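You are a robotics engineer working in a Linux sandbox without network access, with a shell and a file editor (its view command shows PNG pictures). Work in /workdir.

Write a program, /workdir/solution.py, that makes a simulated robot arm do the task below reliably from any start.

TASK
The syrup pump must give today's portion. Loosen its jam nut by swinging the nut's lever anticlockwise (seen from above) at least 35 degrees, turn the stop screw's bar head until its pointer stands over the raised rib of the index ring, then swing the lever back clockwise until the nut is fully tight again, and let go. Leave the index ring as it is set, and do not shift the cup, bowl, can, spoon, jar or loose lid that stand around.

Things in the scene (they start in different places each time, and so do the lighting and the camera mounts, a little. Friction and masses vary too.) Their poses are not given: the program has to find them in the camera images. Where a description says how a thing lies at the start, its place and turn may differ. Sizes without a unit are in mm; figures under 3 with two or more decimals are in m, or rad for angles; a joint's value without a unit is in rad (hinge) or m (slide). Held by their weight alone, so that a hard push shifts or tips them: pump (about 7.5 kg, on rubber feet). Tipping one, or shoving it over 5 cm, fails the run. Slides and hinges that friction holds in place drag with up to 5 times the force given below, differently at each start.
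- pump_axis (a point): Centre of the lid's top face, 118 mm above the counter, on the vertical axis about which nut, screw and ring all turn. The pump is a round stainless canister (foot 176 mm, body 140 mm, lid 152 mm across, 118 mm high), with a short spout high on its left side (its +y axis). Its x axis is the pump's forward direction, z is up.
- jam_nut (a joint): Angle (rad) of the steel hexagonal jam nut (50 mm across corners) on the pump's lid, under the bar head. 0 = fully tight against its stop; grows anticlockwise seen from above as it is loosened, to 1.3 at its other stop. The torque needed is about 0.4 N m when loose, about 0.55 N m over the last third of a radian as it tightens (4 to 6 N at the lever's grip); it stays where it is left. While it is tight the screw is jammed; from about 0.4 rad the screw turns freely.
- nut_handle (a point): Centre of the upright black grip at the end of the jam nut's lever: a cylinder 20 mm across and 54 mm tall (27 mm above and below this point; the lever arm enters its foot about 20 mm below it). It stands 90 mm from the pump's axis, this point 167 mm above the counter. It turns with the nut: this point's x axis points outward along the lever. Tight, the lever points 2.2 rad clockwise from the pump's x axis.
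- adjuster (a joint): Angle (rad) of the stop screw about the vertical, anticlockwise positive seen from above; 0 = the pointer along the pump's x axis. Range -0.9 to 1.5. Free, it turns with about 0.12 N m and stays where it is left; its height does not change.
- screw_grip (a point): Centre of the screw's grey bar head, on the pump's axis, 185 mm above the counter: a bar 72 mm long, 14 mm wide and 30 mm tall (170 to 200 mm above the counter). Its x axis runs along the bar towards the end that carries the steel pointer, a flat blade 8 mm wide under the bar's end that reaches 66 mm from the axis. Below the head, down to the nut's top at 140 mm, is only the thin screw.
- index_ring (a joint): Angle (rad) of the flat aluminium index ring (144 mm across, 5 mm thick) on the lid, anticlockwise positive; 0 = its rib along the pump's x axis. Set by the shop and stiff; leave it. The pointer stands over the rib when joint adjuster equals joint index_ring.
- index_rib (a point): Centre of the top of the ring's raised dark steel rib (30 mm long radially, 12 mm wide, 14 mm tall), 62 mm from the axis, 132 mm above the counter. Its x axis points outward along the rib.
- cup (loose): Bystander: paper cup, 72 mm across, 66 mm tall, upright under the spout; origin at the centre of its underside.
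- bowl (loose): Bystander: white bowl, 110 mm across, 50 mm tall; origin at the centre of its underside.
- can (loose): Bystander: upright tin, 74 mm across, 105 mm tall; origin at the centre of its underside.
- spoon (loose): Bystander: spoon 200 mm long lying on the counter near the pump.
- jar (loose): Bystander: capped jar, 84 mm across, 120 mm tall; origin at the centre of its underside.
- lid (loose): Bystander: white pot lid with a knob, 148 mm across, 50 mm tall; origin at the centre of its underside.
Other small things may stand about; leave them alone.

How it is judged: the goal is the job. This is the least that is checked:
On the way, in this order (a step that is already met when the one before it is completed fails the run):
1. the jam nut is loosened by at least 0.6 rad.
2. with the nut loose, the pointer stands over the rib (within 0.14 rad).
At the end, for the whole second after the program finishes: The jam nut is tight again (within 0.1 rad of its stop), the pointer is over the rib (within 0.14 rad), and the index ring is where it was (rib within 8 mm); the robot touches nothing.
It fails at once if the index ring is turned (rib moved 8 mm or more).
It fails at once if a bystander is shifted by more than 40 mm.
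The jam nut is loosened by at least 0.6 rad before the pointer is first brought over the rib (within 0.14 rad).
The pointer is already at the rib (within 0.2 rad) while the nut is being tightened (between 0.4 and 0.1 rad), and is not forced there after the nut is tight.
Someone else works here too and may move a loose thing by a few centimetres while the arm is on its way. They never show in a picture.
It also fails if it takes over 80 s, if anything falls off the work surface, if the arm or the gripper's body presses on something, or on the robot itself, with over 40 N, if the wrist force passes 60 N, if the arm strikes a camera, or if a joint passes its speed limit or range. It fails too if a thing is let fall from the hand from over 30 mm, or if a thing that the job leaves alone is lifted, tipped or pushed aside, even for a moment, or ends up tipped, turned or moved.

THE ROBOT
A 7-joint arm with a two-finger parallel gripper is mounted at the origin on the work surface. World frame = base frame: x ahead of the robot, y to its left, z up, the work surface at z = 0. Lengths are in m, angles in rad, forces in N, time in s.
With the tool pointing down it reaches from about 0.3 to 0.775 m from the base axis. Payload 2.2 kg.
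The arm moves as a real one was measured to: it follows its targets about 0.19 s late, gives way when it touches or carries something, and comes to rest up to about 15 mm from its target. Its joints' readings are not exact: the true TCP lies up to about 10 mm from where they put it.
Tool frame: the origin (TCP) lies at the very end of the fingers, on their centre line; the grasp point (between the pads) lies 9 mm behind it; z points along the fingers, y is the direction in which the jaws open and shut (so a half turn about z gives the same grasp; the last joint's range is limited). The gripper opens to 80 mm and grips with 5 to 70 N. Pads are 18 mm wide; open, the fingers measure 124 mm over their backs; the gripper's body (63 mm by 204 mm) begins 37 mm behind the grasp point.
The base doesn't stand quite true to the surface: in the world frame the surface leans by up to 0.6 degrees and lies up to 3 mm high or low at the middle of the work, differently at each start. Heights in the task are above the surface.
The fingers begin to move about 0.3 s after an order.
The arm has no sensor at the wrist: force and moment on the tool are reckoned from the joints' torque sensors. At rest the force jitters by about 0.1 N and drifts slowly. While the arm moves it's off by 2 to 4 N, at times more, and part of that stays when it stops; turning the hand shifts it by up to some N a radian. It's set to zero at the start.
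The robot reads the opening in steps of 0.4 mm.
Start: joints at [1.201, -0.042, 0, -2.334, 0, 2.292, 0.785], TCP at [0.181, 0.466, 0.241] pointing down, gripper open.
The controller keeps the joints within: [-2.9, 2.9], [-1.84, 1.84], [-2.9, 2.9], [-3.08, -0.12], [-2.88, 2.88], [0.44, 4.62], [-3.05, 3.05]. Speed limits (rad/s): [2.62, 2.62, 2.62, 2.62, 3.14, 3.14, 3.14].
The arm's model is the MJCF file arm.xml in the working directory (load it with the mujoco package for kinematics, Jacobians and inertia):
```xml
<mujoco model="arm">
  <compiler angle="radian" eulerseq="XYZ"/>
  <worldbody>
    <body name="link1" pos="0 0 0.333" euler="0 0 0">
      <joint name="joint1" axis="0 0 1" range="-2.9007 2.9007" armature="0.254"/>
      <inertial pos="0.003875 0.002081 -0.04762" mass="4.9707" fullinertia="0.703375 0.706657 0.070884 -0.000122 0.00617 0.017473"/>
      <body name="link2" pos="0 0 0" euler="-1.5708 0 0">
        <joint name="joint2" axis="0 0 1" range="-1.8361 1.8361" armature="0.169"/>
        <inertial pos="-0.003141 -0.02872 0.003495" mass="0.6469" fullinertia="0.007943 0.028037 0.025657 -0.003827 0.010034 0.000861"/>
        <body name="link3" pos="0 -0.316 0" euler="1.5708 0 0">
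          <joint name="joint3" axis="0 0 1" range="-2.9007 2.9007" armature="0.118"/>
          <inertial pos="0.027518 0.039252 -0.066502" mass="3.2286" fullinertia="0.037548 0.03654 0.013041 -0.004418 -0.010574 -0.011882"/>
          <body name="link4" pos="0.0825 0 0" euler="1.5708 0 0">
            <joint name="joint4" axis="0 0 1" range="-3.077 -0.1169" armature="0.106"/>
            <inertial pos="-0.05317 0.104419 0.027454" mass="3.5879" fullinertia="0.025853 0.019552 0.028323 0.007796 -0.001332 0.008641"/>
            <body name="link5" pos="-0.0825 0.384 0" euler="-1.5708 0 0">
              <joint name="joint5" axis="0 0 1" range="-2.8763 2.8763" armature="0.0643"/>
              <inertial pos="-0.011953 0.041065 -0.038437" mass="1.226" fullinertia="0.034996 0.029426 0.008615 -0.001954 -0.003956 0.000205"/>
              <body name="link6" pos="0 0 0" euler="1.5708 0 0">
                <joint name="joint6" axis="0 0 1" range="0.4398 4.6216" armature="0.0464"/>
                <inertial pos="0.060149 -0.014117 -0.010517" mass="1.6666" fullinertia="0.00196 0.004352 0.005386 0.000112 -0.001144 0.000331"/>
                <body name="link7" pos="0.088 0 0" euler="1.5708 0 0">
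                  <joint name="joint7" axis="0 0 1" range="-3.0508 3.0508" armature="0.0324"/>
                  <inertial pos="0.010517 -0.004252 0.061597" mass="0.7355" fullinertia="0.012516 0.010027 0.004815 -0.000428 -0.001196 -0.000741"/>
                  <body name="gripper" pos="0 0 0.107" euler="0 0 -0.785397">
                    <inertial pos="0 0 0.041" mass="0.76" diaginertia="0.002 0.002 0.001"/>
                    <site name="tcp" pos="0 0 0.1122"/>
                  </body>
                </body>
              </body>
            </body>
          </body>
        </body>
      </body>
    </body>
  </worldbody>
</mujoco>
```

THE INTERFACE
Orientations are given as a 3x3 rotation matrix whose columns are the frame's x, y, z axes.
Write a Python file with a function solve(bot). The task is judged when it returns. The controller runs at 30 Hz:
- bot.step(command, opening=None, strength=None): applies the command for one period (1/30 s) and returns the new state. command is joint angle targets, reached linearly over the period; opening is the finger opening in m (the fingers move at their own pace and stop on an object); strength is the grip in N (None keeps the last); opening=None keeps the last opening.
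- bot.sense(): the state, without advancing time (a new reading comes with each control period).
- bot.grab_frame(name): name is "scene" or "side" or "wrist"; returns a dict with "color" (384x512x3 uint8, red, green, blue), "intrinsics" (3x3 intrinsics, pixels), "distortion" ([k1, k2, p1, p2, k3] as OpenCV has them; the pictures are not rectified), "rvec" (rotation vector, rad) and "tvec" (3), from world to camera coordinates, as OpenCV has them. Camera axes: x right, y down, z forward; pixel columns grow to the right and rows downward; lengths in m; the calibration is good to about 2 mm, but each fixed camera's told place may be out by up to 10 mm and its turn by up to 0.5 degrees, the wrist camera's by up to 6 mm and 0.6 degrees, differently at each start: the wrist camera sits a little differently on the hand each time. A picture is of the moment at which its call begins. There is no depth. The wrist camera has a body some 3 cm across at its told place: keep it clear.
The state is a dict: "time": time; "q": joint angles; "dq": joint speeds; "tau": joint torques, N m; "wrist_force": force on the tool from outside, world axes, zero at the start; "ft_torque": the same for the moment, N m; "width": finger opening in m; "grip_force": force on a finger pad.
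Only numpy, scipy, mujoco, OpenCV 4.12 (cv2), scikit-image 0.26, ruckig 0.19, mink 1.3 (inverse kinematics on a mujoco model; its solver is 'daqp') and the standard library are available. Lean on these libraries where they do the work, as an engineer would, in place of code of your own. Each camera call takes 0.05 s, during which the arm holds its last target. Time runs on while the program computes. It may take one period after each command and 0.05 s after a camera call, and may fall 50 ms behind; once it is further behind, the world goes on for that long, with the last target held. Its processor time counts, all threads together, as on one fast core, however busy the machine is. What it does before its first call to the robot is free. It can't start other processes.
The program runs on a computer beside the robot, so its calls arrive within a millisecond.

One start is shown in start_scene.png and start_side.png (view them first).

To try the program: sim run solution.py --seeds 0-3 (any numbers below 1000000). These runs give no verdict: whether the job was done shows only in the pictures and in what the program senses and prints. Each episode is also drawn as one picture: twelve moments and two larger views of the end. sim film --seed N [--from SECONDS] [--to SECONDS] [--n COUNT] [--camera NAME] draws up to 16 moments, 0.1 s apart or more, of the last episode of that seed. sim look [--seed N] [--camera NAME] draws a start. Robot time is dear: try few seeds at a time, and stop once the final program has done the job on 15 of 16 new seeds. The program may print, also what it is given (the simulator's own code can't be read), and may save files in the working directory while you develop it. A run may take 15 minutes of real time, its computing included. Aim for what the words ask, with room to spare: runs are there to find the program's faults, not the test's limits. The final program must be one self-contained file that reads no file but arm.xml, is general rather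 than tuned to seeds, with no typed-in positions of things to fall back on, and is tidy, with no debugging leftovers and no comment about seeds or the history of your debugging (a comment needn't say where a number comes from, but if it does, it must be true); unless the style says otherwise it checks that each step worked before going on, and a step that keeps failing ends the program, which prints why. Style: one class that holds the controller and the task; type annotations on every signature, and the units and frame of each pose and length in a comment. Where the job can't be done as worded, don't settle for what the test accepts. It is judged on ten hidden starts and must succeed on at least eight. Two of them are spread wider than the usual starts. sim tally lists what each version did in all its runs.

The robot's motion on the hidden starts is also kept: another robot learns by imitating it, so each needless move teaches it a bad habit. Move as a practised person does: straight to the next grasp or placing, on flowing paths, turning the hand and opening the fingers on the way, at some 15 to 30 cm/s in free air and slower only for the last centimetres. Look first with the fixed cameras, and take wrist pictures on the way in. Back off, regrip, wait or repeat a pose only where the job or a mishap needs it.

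View /workdir/start_scene.png

View /workdir/start_side.png

```bash
cd /workdir; ls -la; sim --help; nproc; python -V
```

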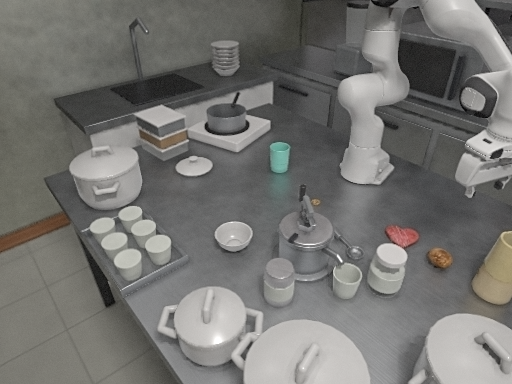

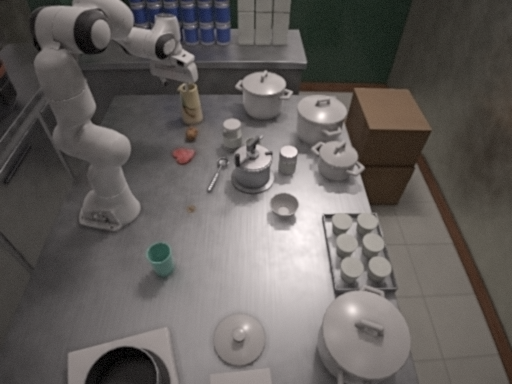

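```text
total 540
drwxr-xr-x  3 agent agent   4096 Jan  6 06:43 .
drwxr-xr-x 23 root  root    4096 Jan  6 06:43 ..
-rw-r--r--  1 agent agent   2539 Jan  1  1970 arm.xml
drwxr-xr-x  2 agent agent   4096 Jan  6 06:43 pics
-rw-r--r--  1 agent agent 276480 Jan  1  1970 start_scene.png
-rw-r--r--  1 agent agent 257130 Jan  1  1970 start_side.png
usage: sim [-h] {run,look,film,tally} ...

positional arguments:
  {run,look,film,tally}

options:
  -h, --help            show this help message and exit
4
Python 3.13.15
```

```bash
cd /workdir; for c in run look film tally; do sim $c --help; done; ls pics; python -c "import matplotlib; print(matplotlib.__version__)"; pip list 2>/dev/null
```

```text
usage: sim run [-h] [--seeds SEEDS] [--film] program

positional arguments:
  program

options:
  -h, --help     show this help message and exit
  --seeds SEEDS
  --film
usage: sim look [-h] [--seed SEED] [--camera CAMERA]

options:
  -h, --help       show this help message and exit
  --seed SEED
  --camera CAMERA
usage: sim film [-h] [--seed SEED] [--from START] [--to STOP] [--n N]
                [--camera CAMERA]

options:
  -h, --help       show this help message and exit
  --seed SEED
  --from START
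  --to STOP
  --n N
  --camera CAMERA
usage: sim tally [-h] [program]

positional arguments:
  program

options:
  -h, --help  show this help message and exit
Traceback (most recent call last):
  File "<string>", line 1, in <module>
    import matplotlib; print(matplotlib.__version__)
    ^^^^^^^^^^^^^^^^^
ModuleNotFoundError: No module named 'matplotlib'
```

```bash
cd /workdir; mkdir -p dev data; cat > dev/snap.py <<'E'
import pickle, time, numpy as np, os
def solve(bot):
    d={n:bot.grab_frame(n) for n in ("scene","side","wrist")}
    d['s']=bot.sense()
    k=len(os.listdir('data'))
    pickle.dump(d,open('data/snap_%d_%d.pkl'%(time.time()*1000,os.getpid()),'wb'))
    for n in ("scene","side","wrist"):
        print(n,{k:np.round(v,4).tolist() for k,v in d[n].items() if k!='color'})
    print(d['s'])
E
time sim run dev/snap.py --seeds 0-1; ls data pics; sim look --seed 2; sim look --seed 3 --camera wrist
```

```text
seed 0: ran (1.45 s)
  peaks (forces smoothed over 0.04 s; joint_speed as a share of its limit): {'wrist_N': 0.02, 'joint_speed': 0.0}
  printed:
    scene {'intrinsics': [[364.3285, 0.0, 254.8946], [0.0, 364.3285, 195.4999], [0.0, 0.0, 1.0]], 'distortion': [-0.0539, 0.0, 0.0, 0.0, 0.0], 'rvec': [0.8705, 2.4104, -1.186], 'tvec': [0.4045, -0.09, 1.3888]}
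    side {'intrinsics': [[335.4058, 0.0, 256.6071], [0.0, 335.4058, 192.571], [0.0, 0.0, 1.0]], 'distortion': [-0.0931, 0.0, 0.0, 0.0, 0.0], 'rvec': [2.4165, -0.1343, 0.0307], 'tvec': [-0.5222, 0.1198, 1.2333]}
    wrist {'intrinsics': [[283.4606, 0.0, 255.4006], [0.0, 283.4606, 196.752], [0.0, 0.0, 1.0]], 'distortion': [-0.0334, 0.0, 0.0, 0.0, 0.0], 'rvec': [-2.7295, 0.5105, 0.0943], 'tvec': [-0.017, 0.4182, 0.5174]}
    {'time': 0.15, 'q': array([ 1.20089611e+00, -4.19125018e-02,  9.92111781e-05, -2.33753506e+00,
           -5.86919919e-07,  2.29249460e+00,  7.85401604e-01]), 'dq': array([-0.00247744, -0.00100032,  0.00017718, -0.00133227,  0.00069218,
           -0.00099069,  0.00146192]), 'tau': array([ -0.05293812, -27.17379819,  -0.08736617,  21.12642678,
             0.47458794,   2.41498491,   0.04423189]), 'wrist_force': array([ 0.00860555, -0.00279273, -0.01286975]), 'ft_torque': array([-0.00667145, -0.01396998,  0.00556087]), 'grip_force': 0.0, 'width': 0.08034}
seed 1: ran (1.45 s)
  peaks (forces smoothed over 0.04 s; joint_speed as a share of its limit): {'wrist_N': 0.03, 'joint_speed': 0.0}
  printed:
    scene {'intrinsics': [[364.3285, 0.0, 254.8946], [0.0, 364.3285, 195.4999], [0.0, 0.0, 1.0]], 'distortion': [-0.0539, 0.0, 0.0, 0.0, 0.0], 'rvec': [0.8494, 2.4493, -1.2132], 'tvec': [0.4442, -0.1144, 1.373]}
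    side {'intrinsics': [[335.4058, 0.0, 256.6071], [0.0, 335.4058, 192.571], [0.0, 0.0, 1.0]], 'distortion': [-0.0931, 0.0, 0.0, 0.0, 0.0], 'rvec': [2.4149, -0.0793, 0.0088], 'tvec': [-0.5119, 0.1094, 1.2448]}
    wrist {'intrinsics': [[283.4606, 0.0, 255.4006], [0.0, 283.4606, 196.752], [0.0, 0.0, 1.0]], 'distortion': [-0.0334, 0.0, 0.0, 0.0, 0.0], 'rvec': [-2.7295, 0.5105, 0.0943], 'tvec': [-0.017, 0.4182, 0.5174]}
    {'time': 0.15, 'q': array([ 1.20089753e+00, -4.19039558e-02,  9.87533635e-05, -2.33752563e+00,
           -7.50856813e-07,  2.29248865e+00,  7.85403140e-01]), 'dq': array([-0.00135842,  0.00024852,  0.0009243 ,  0.00262137, -0.00128797,
            0.00306503,  0.00025451]), 'tau': array([ -0.22034644, -26.98198407,  -0.26822895,  21.24612929,
             0.47276616,   2.41704141,   0.0354085 ]), 'wrist_force': array([ 0.01145537, -0.02195157,  0.00837319]), 'ft_torque': array([-0.00502879,  0.00271278, -0.00442617]), 'grip_force': 0.0, 'width': 0.08034}
2 run
data:
snap_1799217845471_944.pkl
snap_1799217845539_946.pkl

pics:
picture: /workdir/pics/look_1.png
picture: /workdir/pics/look_2.png

real	0m7.224s
user	0m0.023s
sys	0m0.012s
```

View /workdir/pics/look_1.png

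View /workdir/pics/look_2.png

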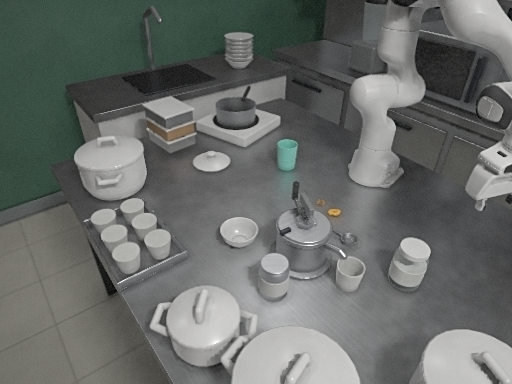

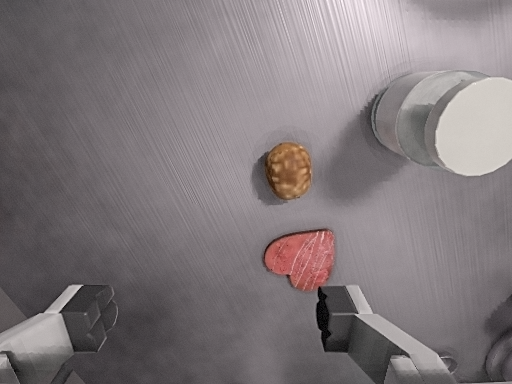

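```bash
cd /workdir; sim run dev/snap.py --seeds 2-11 >/dev/null; cat > dev/zoom.py <<'E'
import pickle,glob,cv2,numpy as np
rows=[]
fs=sorted(glob.glob('data/snap*'))
for n in ('scene','side'):
  t=[]
  for f in fs:
    d=pickle.load(open(f,'rb'))[n]
    p,_=cv2.projectPoints(np.array([[.52,.16,.1]]),d['rvec'],d['tvec'],d['intrinsics'],np.array(d['distortion']))
    u,v=p.ravel().astype(int)
    t.append(cv2.resize(d['color'][v-70:v+70,u-70:u+70,::-1],None,fx=3,fy=3,interpolation=cv2.INTER_CUBIC))
  cv2.imwrite(f'pics/z_{n}.png',np.vstack([np.hstack(t[i:i+4]) for i in (0,4,8)]))
E
python dev/zoom.py
```

View /workdir/pics/z_scene.png

View /workdir/pics/z_side.png

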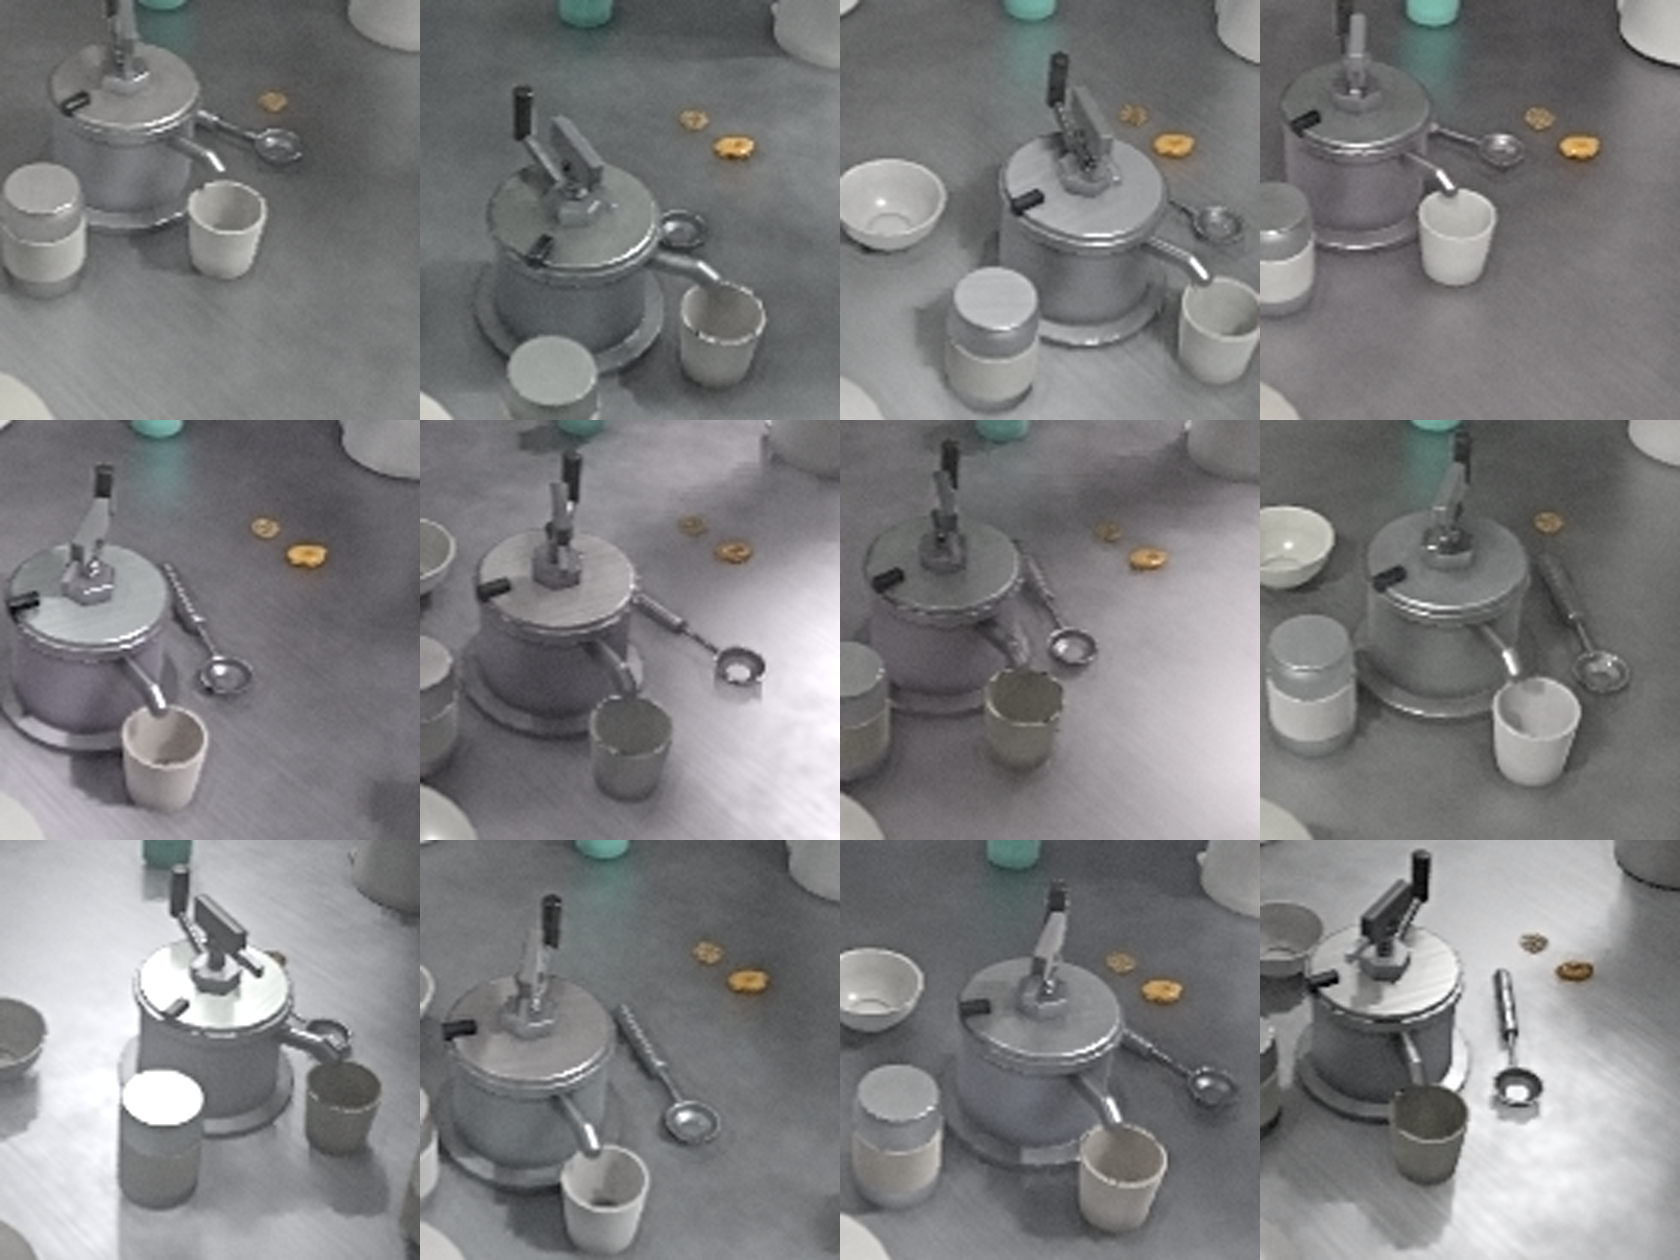

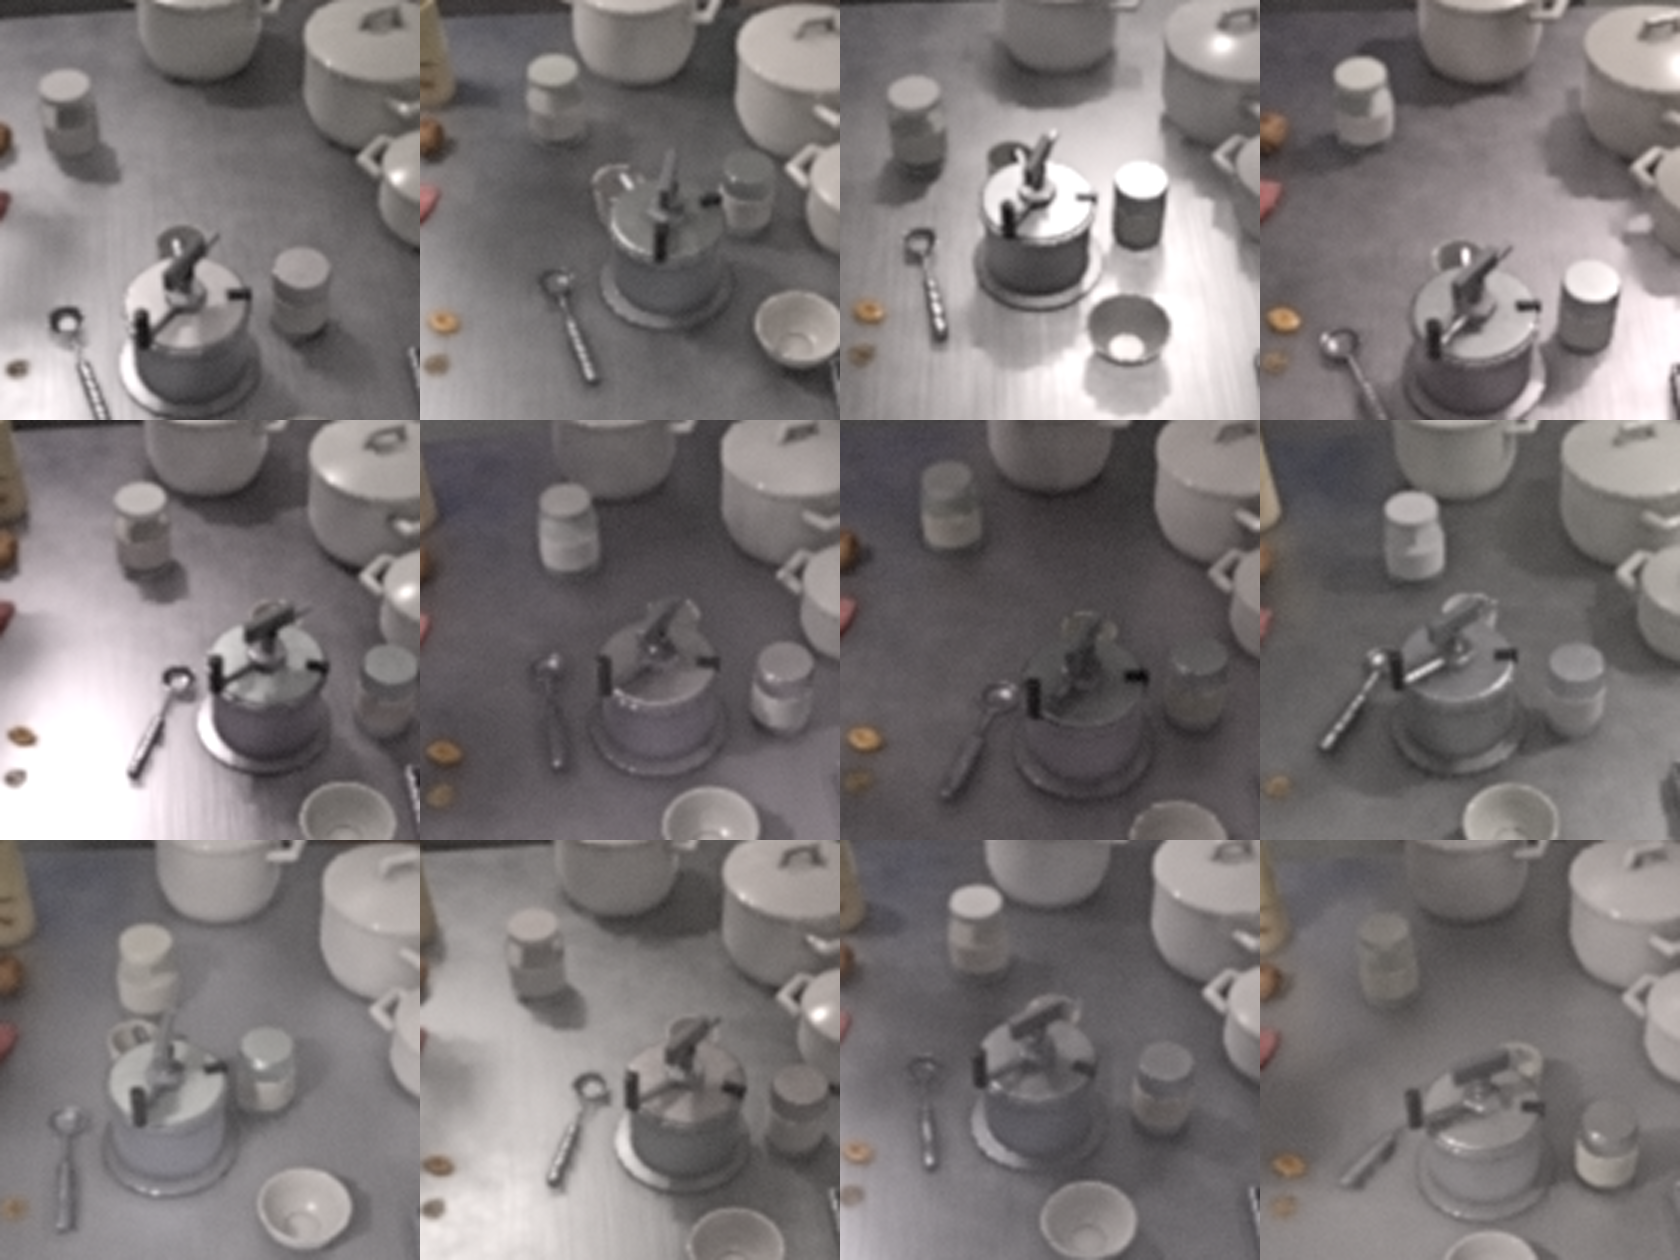

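```bash
cd /workdir; cat > dev/coarse.py <<'E'
import pickle,glob,cv2,numpy as np,mujoco,time
np.set_printoptions(precision=4,suppress=True)
fs=sorted(glob.glob('data/snap*'))
m=mujoco.MjModel.from_xml_path('arm.xml');D=mujoco.MjData(m)
for f in fs[:2]:
    d=pickle.load(open(f,'rb'));D.qpos[:]=d['s']['q'];mujoco.mj_kinematics(m,D)
    p=D.site_xpos[0];R=D.site_xmat[0].reshape(3,3);print(p,R)
    for n in ('scene','side','wrist'):
        w=d[n];Rc=cv2.Rodrigues(np.array(w['rvec']))[0];c=-Rc.T@w['tvec'];print(n,c)
    print(R.T@(c-p),R.T@Rc.T)
def proj(d,P):
    Rc=cv2.Rodrigues(np.array(d['rvec']))[0];X=P@Rc.T+d['tvec'];x=X[...,:2]/X[...,2:]
    r2=(x*x).sum(-1,keepdims=True);x=x*(1+d['distortion'][0]*r2);K=d['intrinsics']
    return (x*[K[0,0],K[1,1]]+K[:2,2]).astype(np.float32)
res=.003
xs=np.arange(.2,.9,res);ys=np.arange(-.5,.6,res)
def ring(d,g,z,r):
    X,Y=np.meshgrid(xs,ys);uv=proj(d,np.dstack([X,Y,np.full_like(X,z)]))
    o=cv2.remap(g,uv,None,cv2.INTER_LINEAR,borderMode=cv2.BORDER_REPLICATE)
    gx=cv2.Sobel(o,-1,1,0)/8;gy=cv2.Sobel(o,-1,0,1)/8
    s=gx*gx+gy*gy+.02**2
    a=(gx*gx-gy*gy)/s;b=2*gx*gy/s
    k=np.arange(-33,34)*res;U,V=np.meshgrid(k,k);rr=np.hypot(U,V);t=np.arctan2(V,U)
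    w=np.exp(-.5*((rr-r)/.002)**2);w/=w.sum()
    return cv2.filter2D(a,-1,w*np.cos(2*t))+cv2.filter2D(b,-1,w*np.sin(2*t))
for f in fs:
    d=pickle.load(open(f,'rb'));t=time.time();S=[]
    for n in ('scene','side'):
        g=np.log(cv2.cvtColor(d[n]['color'],cv2.COLOR_RGB2GRAY).astype(np.float32)+10)
        s=ring(d[n],g,.118,.075)+ring(d[n],g,.008,.088)*.6
        S.append(s)
    T=sum(cv2.GaussianBlur(cv2.dilate(s,np.ones((7,7))),(0,0),1) for s in S)
    out=[]
    for k in range(2):
        i,j=np.unravel_index(T.argmax(),T.shape);out+=[xs[j],ys[i],T[i,j]];T[max(0,i-15):i+15,max(0,j-15):j+15]=0
    o2=[]
    for s in S:
        i,j=np.unravel_index(s.argmax(),s.shape);o2+=[xs[j],ys[i],s[i,j]]
    print(np.array(out),np.array(o2),round(time.time()-t,3))
E
python dev/coarse.py
```

```text
[0.1802 0.465  0.2399] [[ 0.3614  0.9324 -0.0011]
 [ 0.9324 -0.3614 -0.0029]
 [-0.0031 -0.     -1.    ]]
scene [1.0646 0.6189 0.7643]
side [ 0.4573 -0.7772  0.9975]
wrist [0.224  0.5318 0.3316]
[ 0.0779  0.0167 -0.0919] [[ 0.0001 -0.9337 -0.3581]
 [ 1.     -0.0001  0.0007]
 [-0.0007 -0.3581  0.9337]]
[0.1802 0.465  0.2399] [[ 0.3614  0.9324 -0.0011]
 [ 0.9324 -0.3614 -0.0029]
 [-0.0031 -0.     -1.    ]]
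scene [1.0566 0.6455 0.75  ]
side [ 0.482 -0.774  0.996]
wrist [0.224  0.5318 0.3316]
[ 0.0779  0.0167 -0.0919] [[ 0.0001 -0.9337 -0.3581]
 [ 1.     -0.0001  0.0007]
 [-0.0007 -0.3581  0.9337]]
[ 0.473  -0.014   1.3553  0.839   0.22    1.0615] [ 0.842   0.226   0.6861  0.476  -0.008   0.7879] 0.226
[0.569  0.133  1.0713 0.824  0.175  0.9796] [0.86   0.241  0.6331 0.83   0.184  0.7028] 0.223
[0.497  0.16   1.4406 0.848  0.229  0.8218] [0.491  0.163  0.6408 0.503  0.157  0.809 ] 0.22
[ 0.515  -0.02    1.2865  0.827  -0.311   0.8346] [ 0.848   0.238   0.5705  0.515  -0.026   0.7932] 0.231
[0.584  0.07   1.559  0.842  0.217  1.2224] [0.587  0.064  0.7237 0.581  0.076  0.8396] 0.223
[0.539  0.079  1.2732 0.848  0.223  0.9036] [0.539  0.076  0.6014 0.83   0.193  0.7034] 0.226
[0.845  0.22   1.2067 0.548  0.037  0.9803] [0.851  0.232  0.6787 0.839  0.208  0.6788] 0.225
[0.491  0.094  1.3665 0.833  0.223  1.1576] [0.485  0.094  0.6936 0.827  0.205  0.7918] 0.241
[0.467  0.1    1.2224 0.824  0.166  0.895 ] [0.47   0.106  0.6524 0.464  0.094  0.5767] 0.232
[0.581  0.088  1.3147 0.815  0.184  0.9996] [0.845  0.241  0.6366 0.821  0.199  0.765 ] 0.216
[0.5    0.13   1.4692 0.842  0.229  1.2246] [0.503  0.124  0.7736 0.83   0.214  0.7492] 0.22
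[0.524  0.043  1.1864 0.842  0.217  0.9236] [0.524  0.043  0.5573 0.833  0.199  0.6335] 0.23
```

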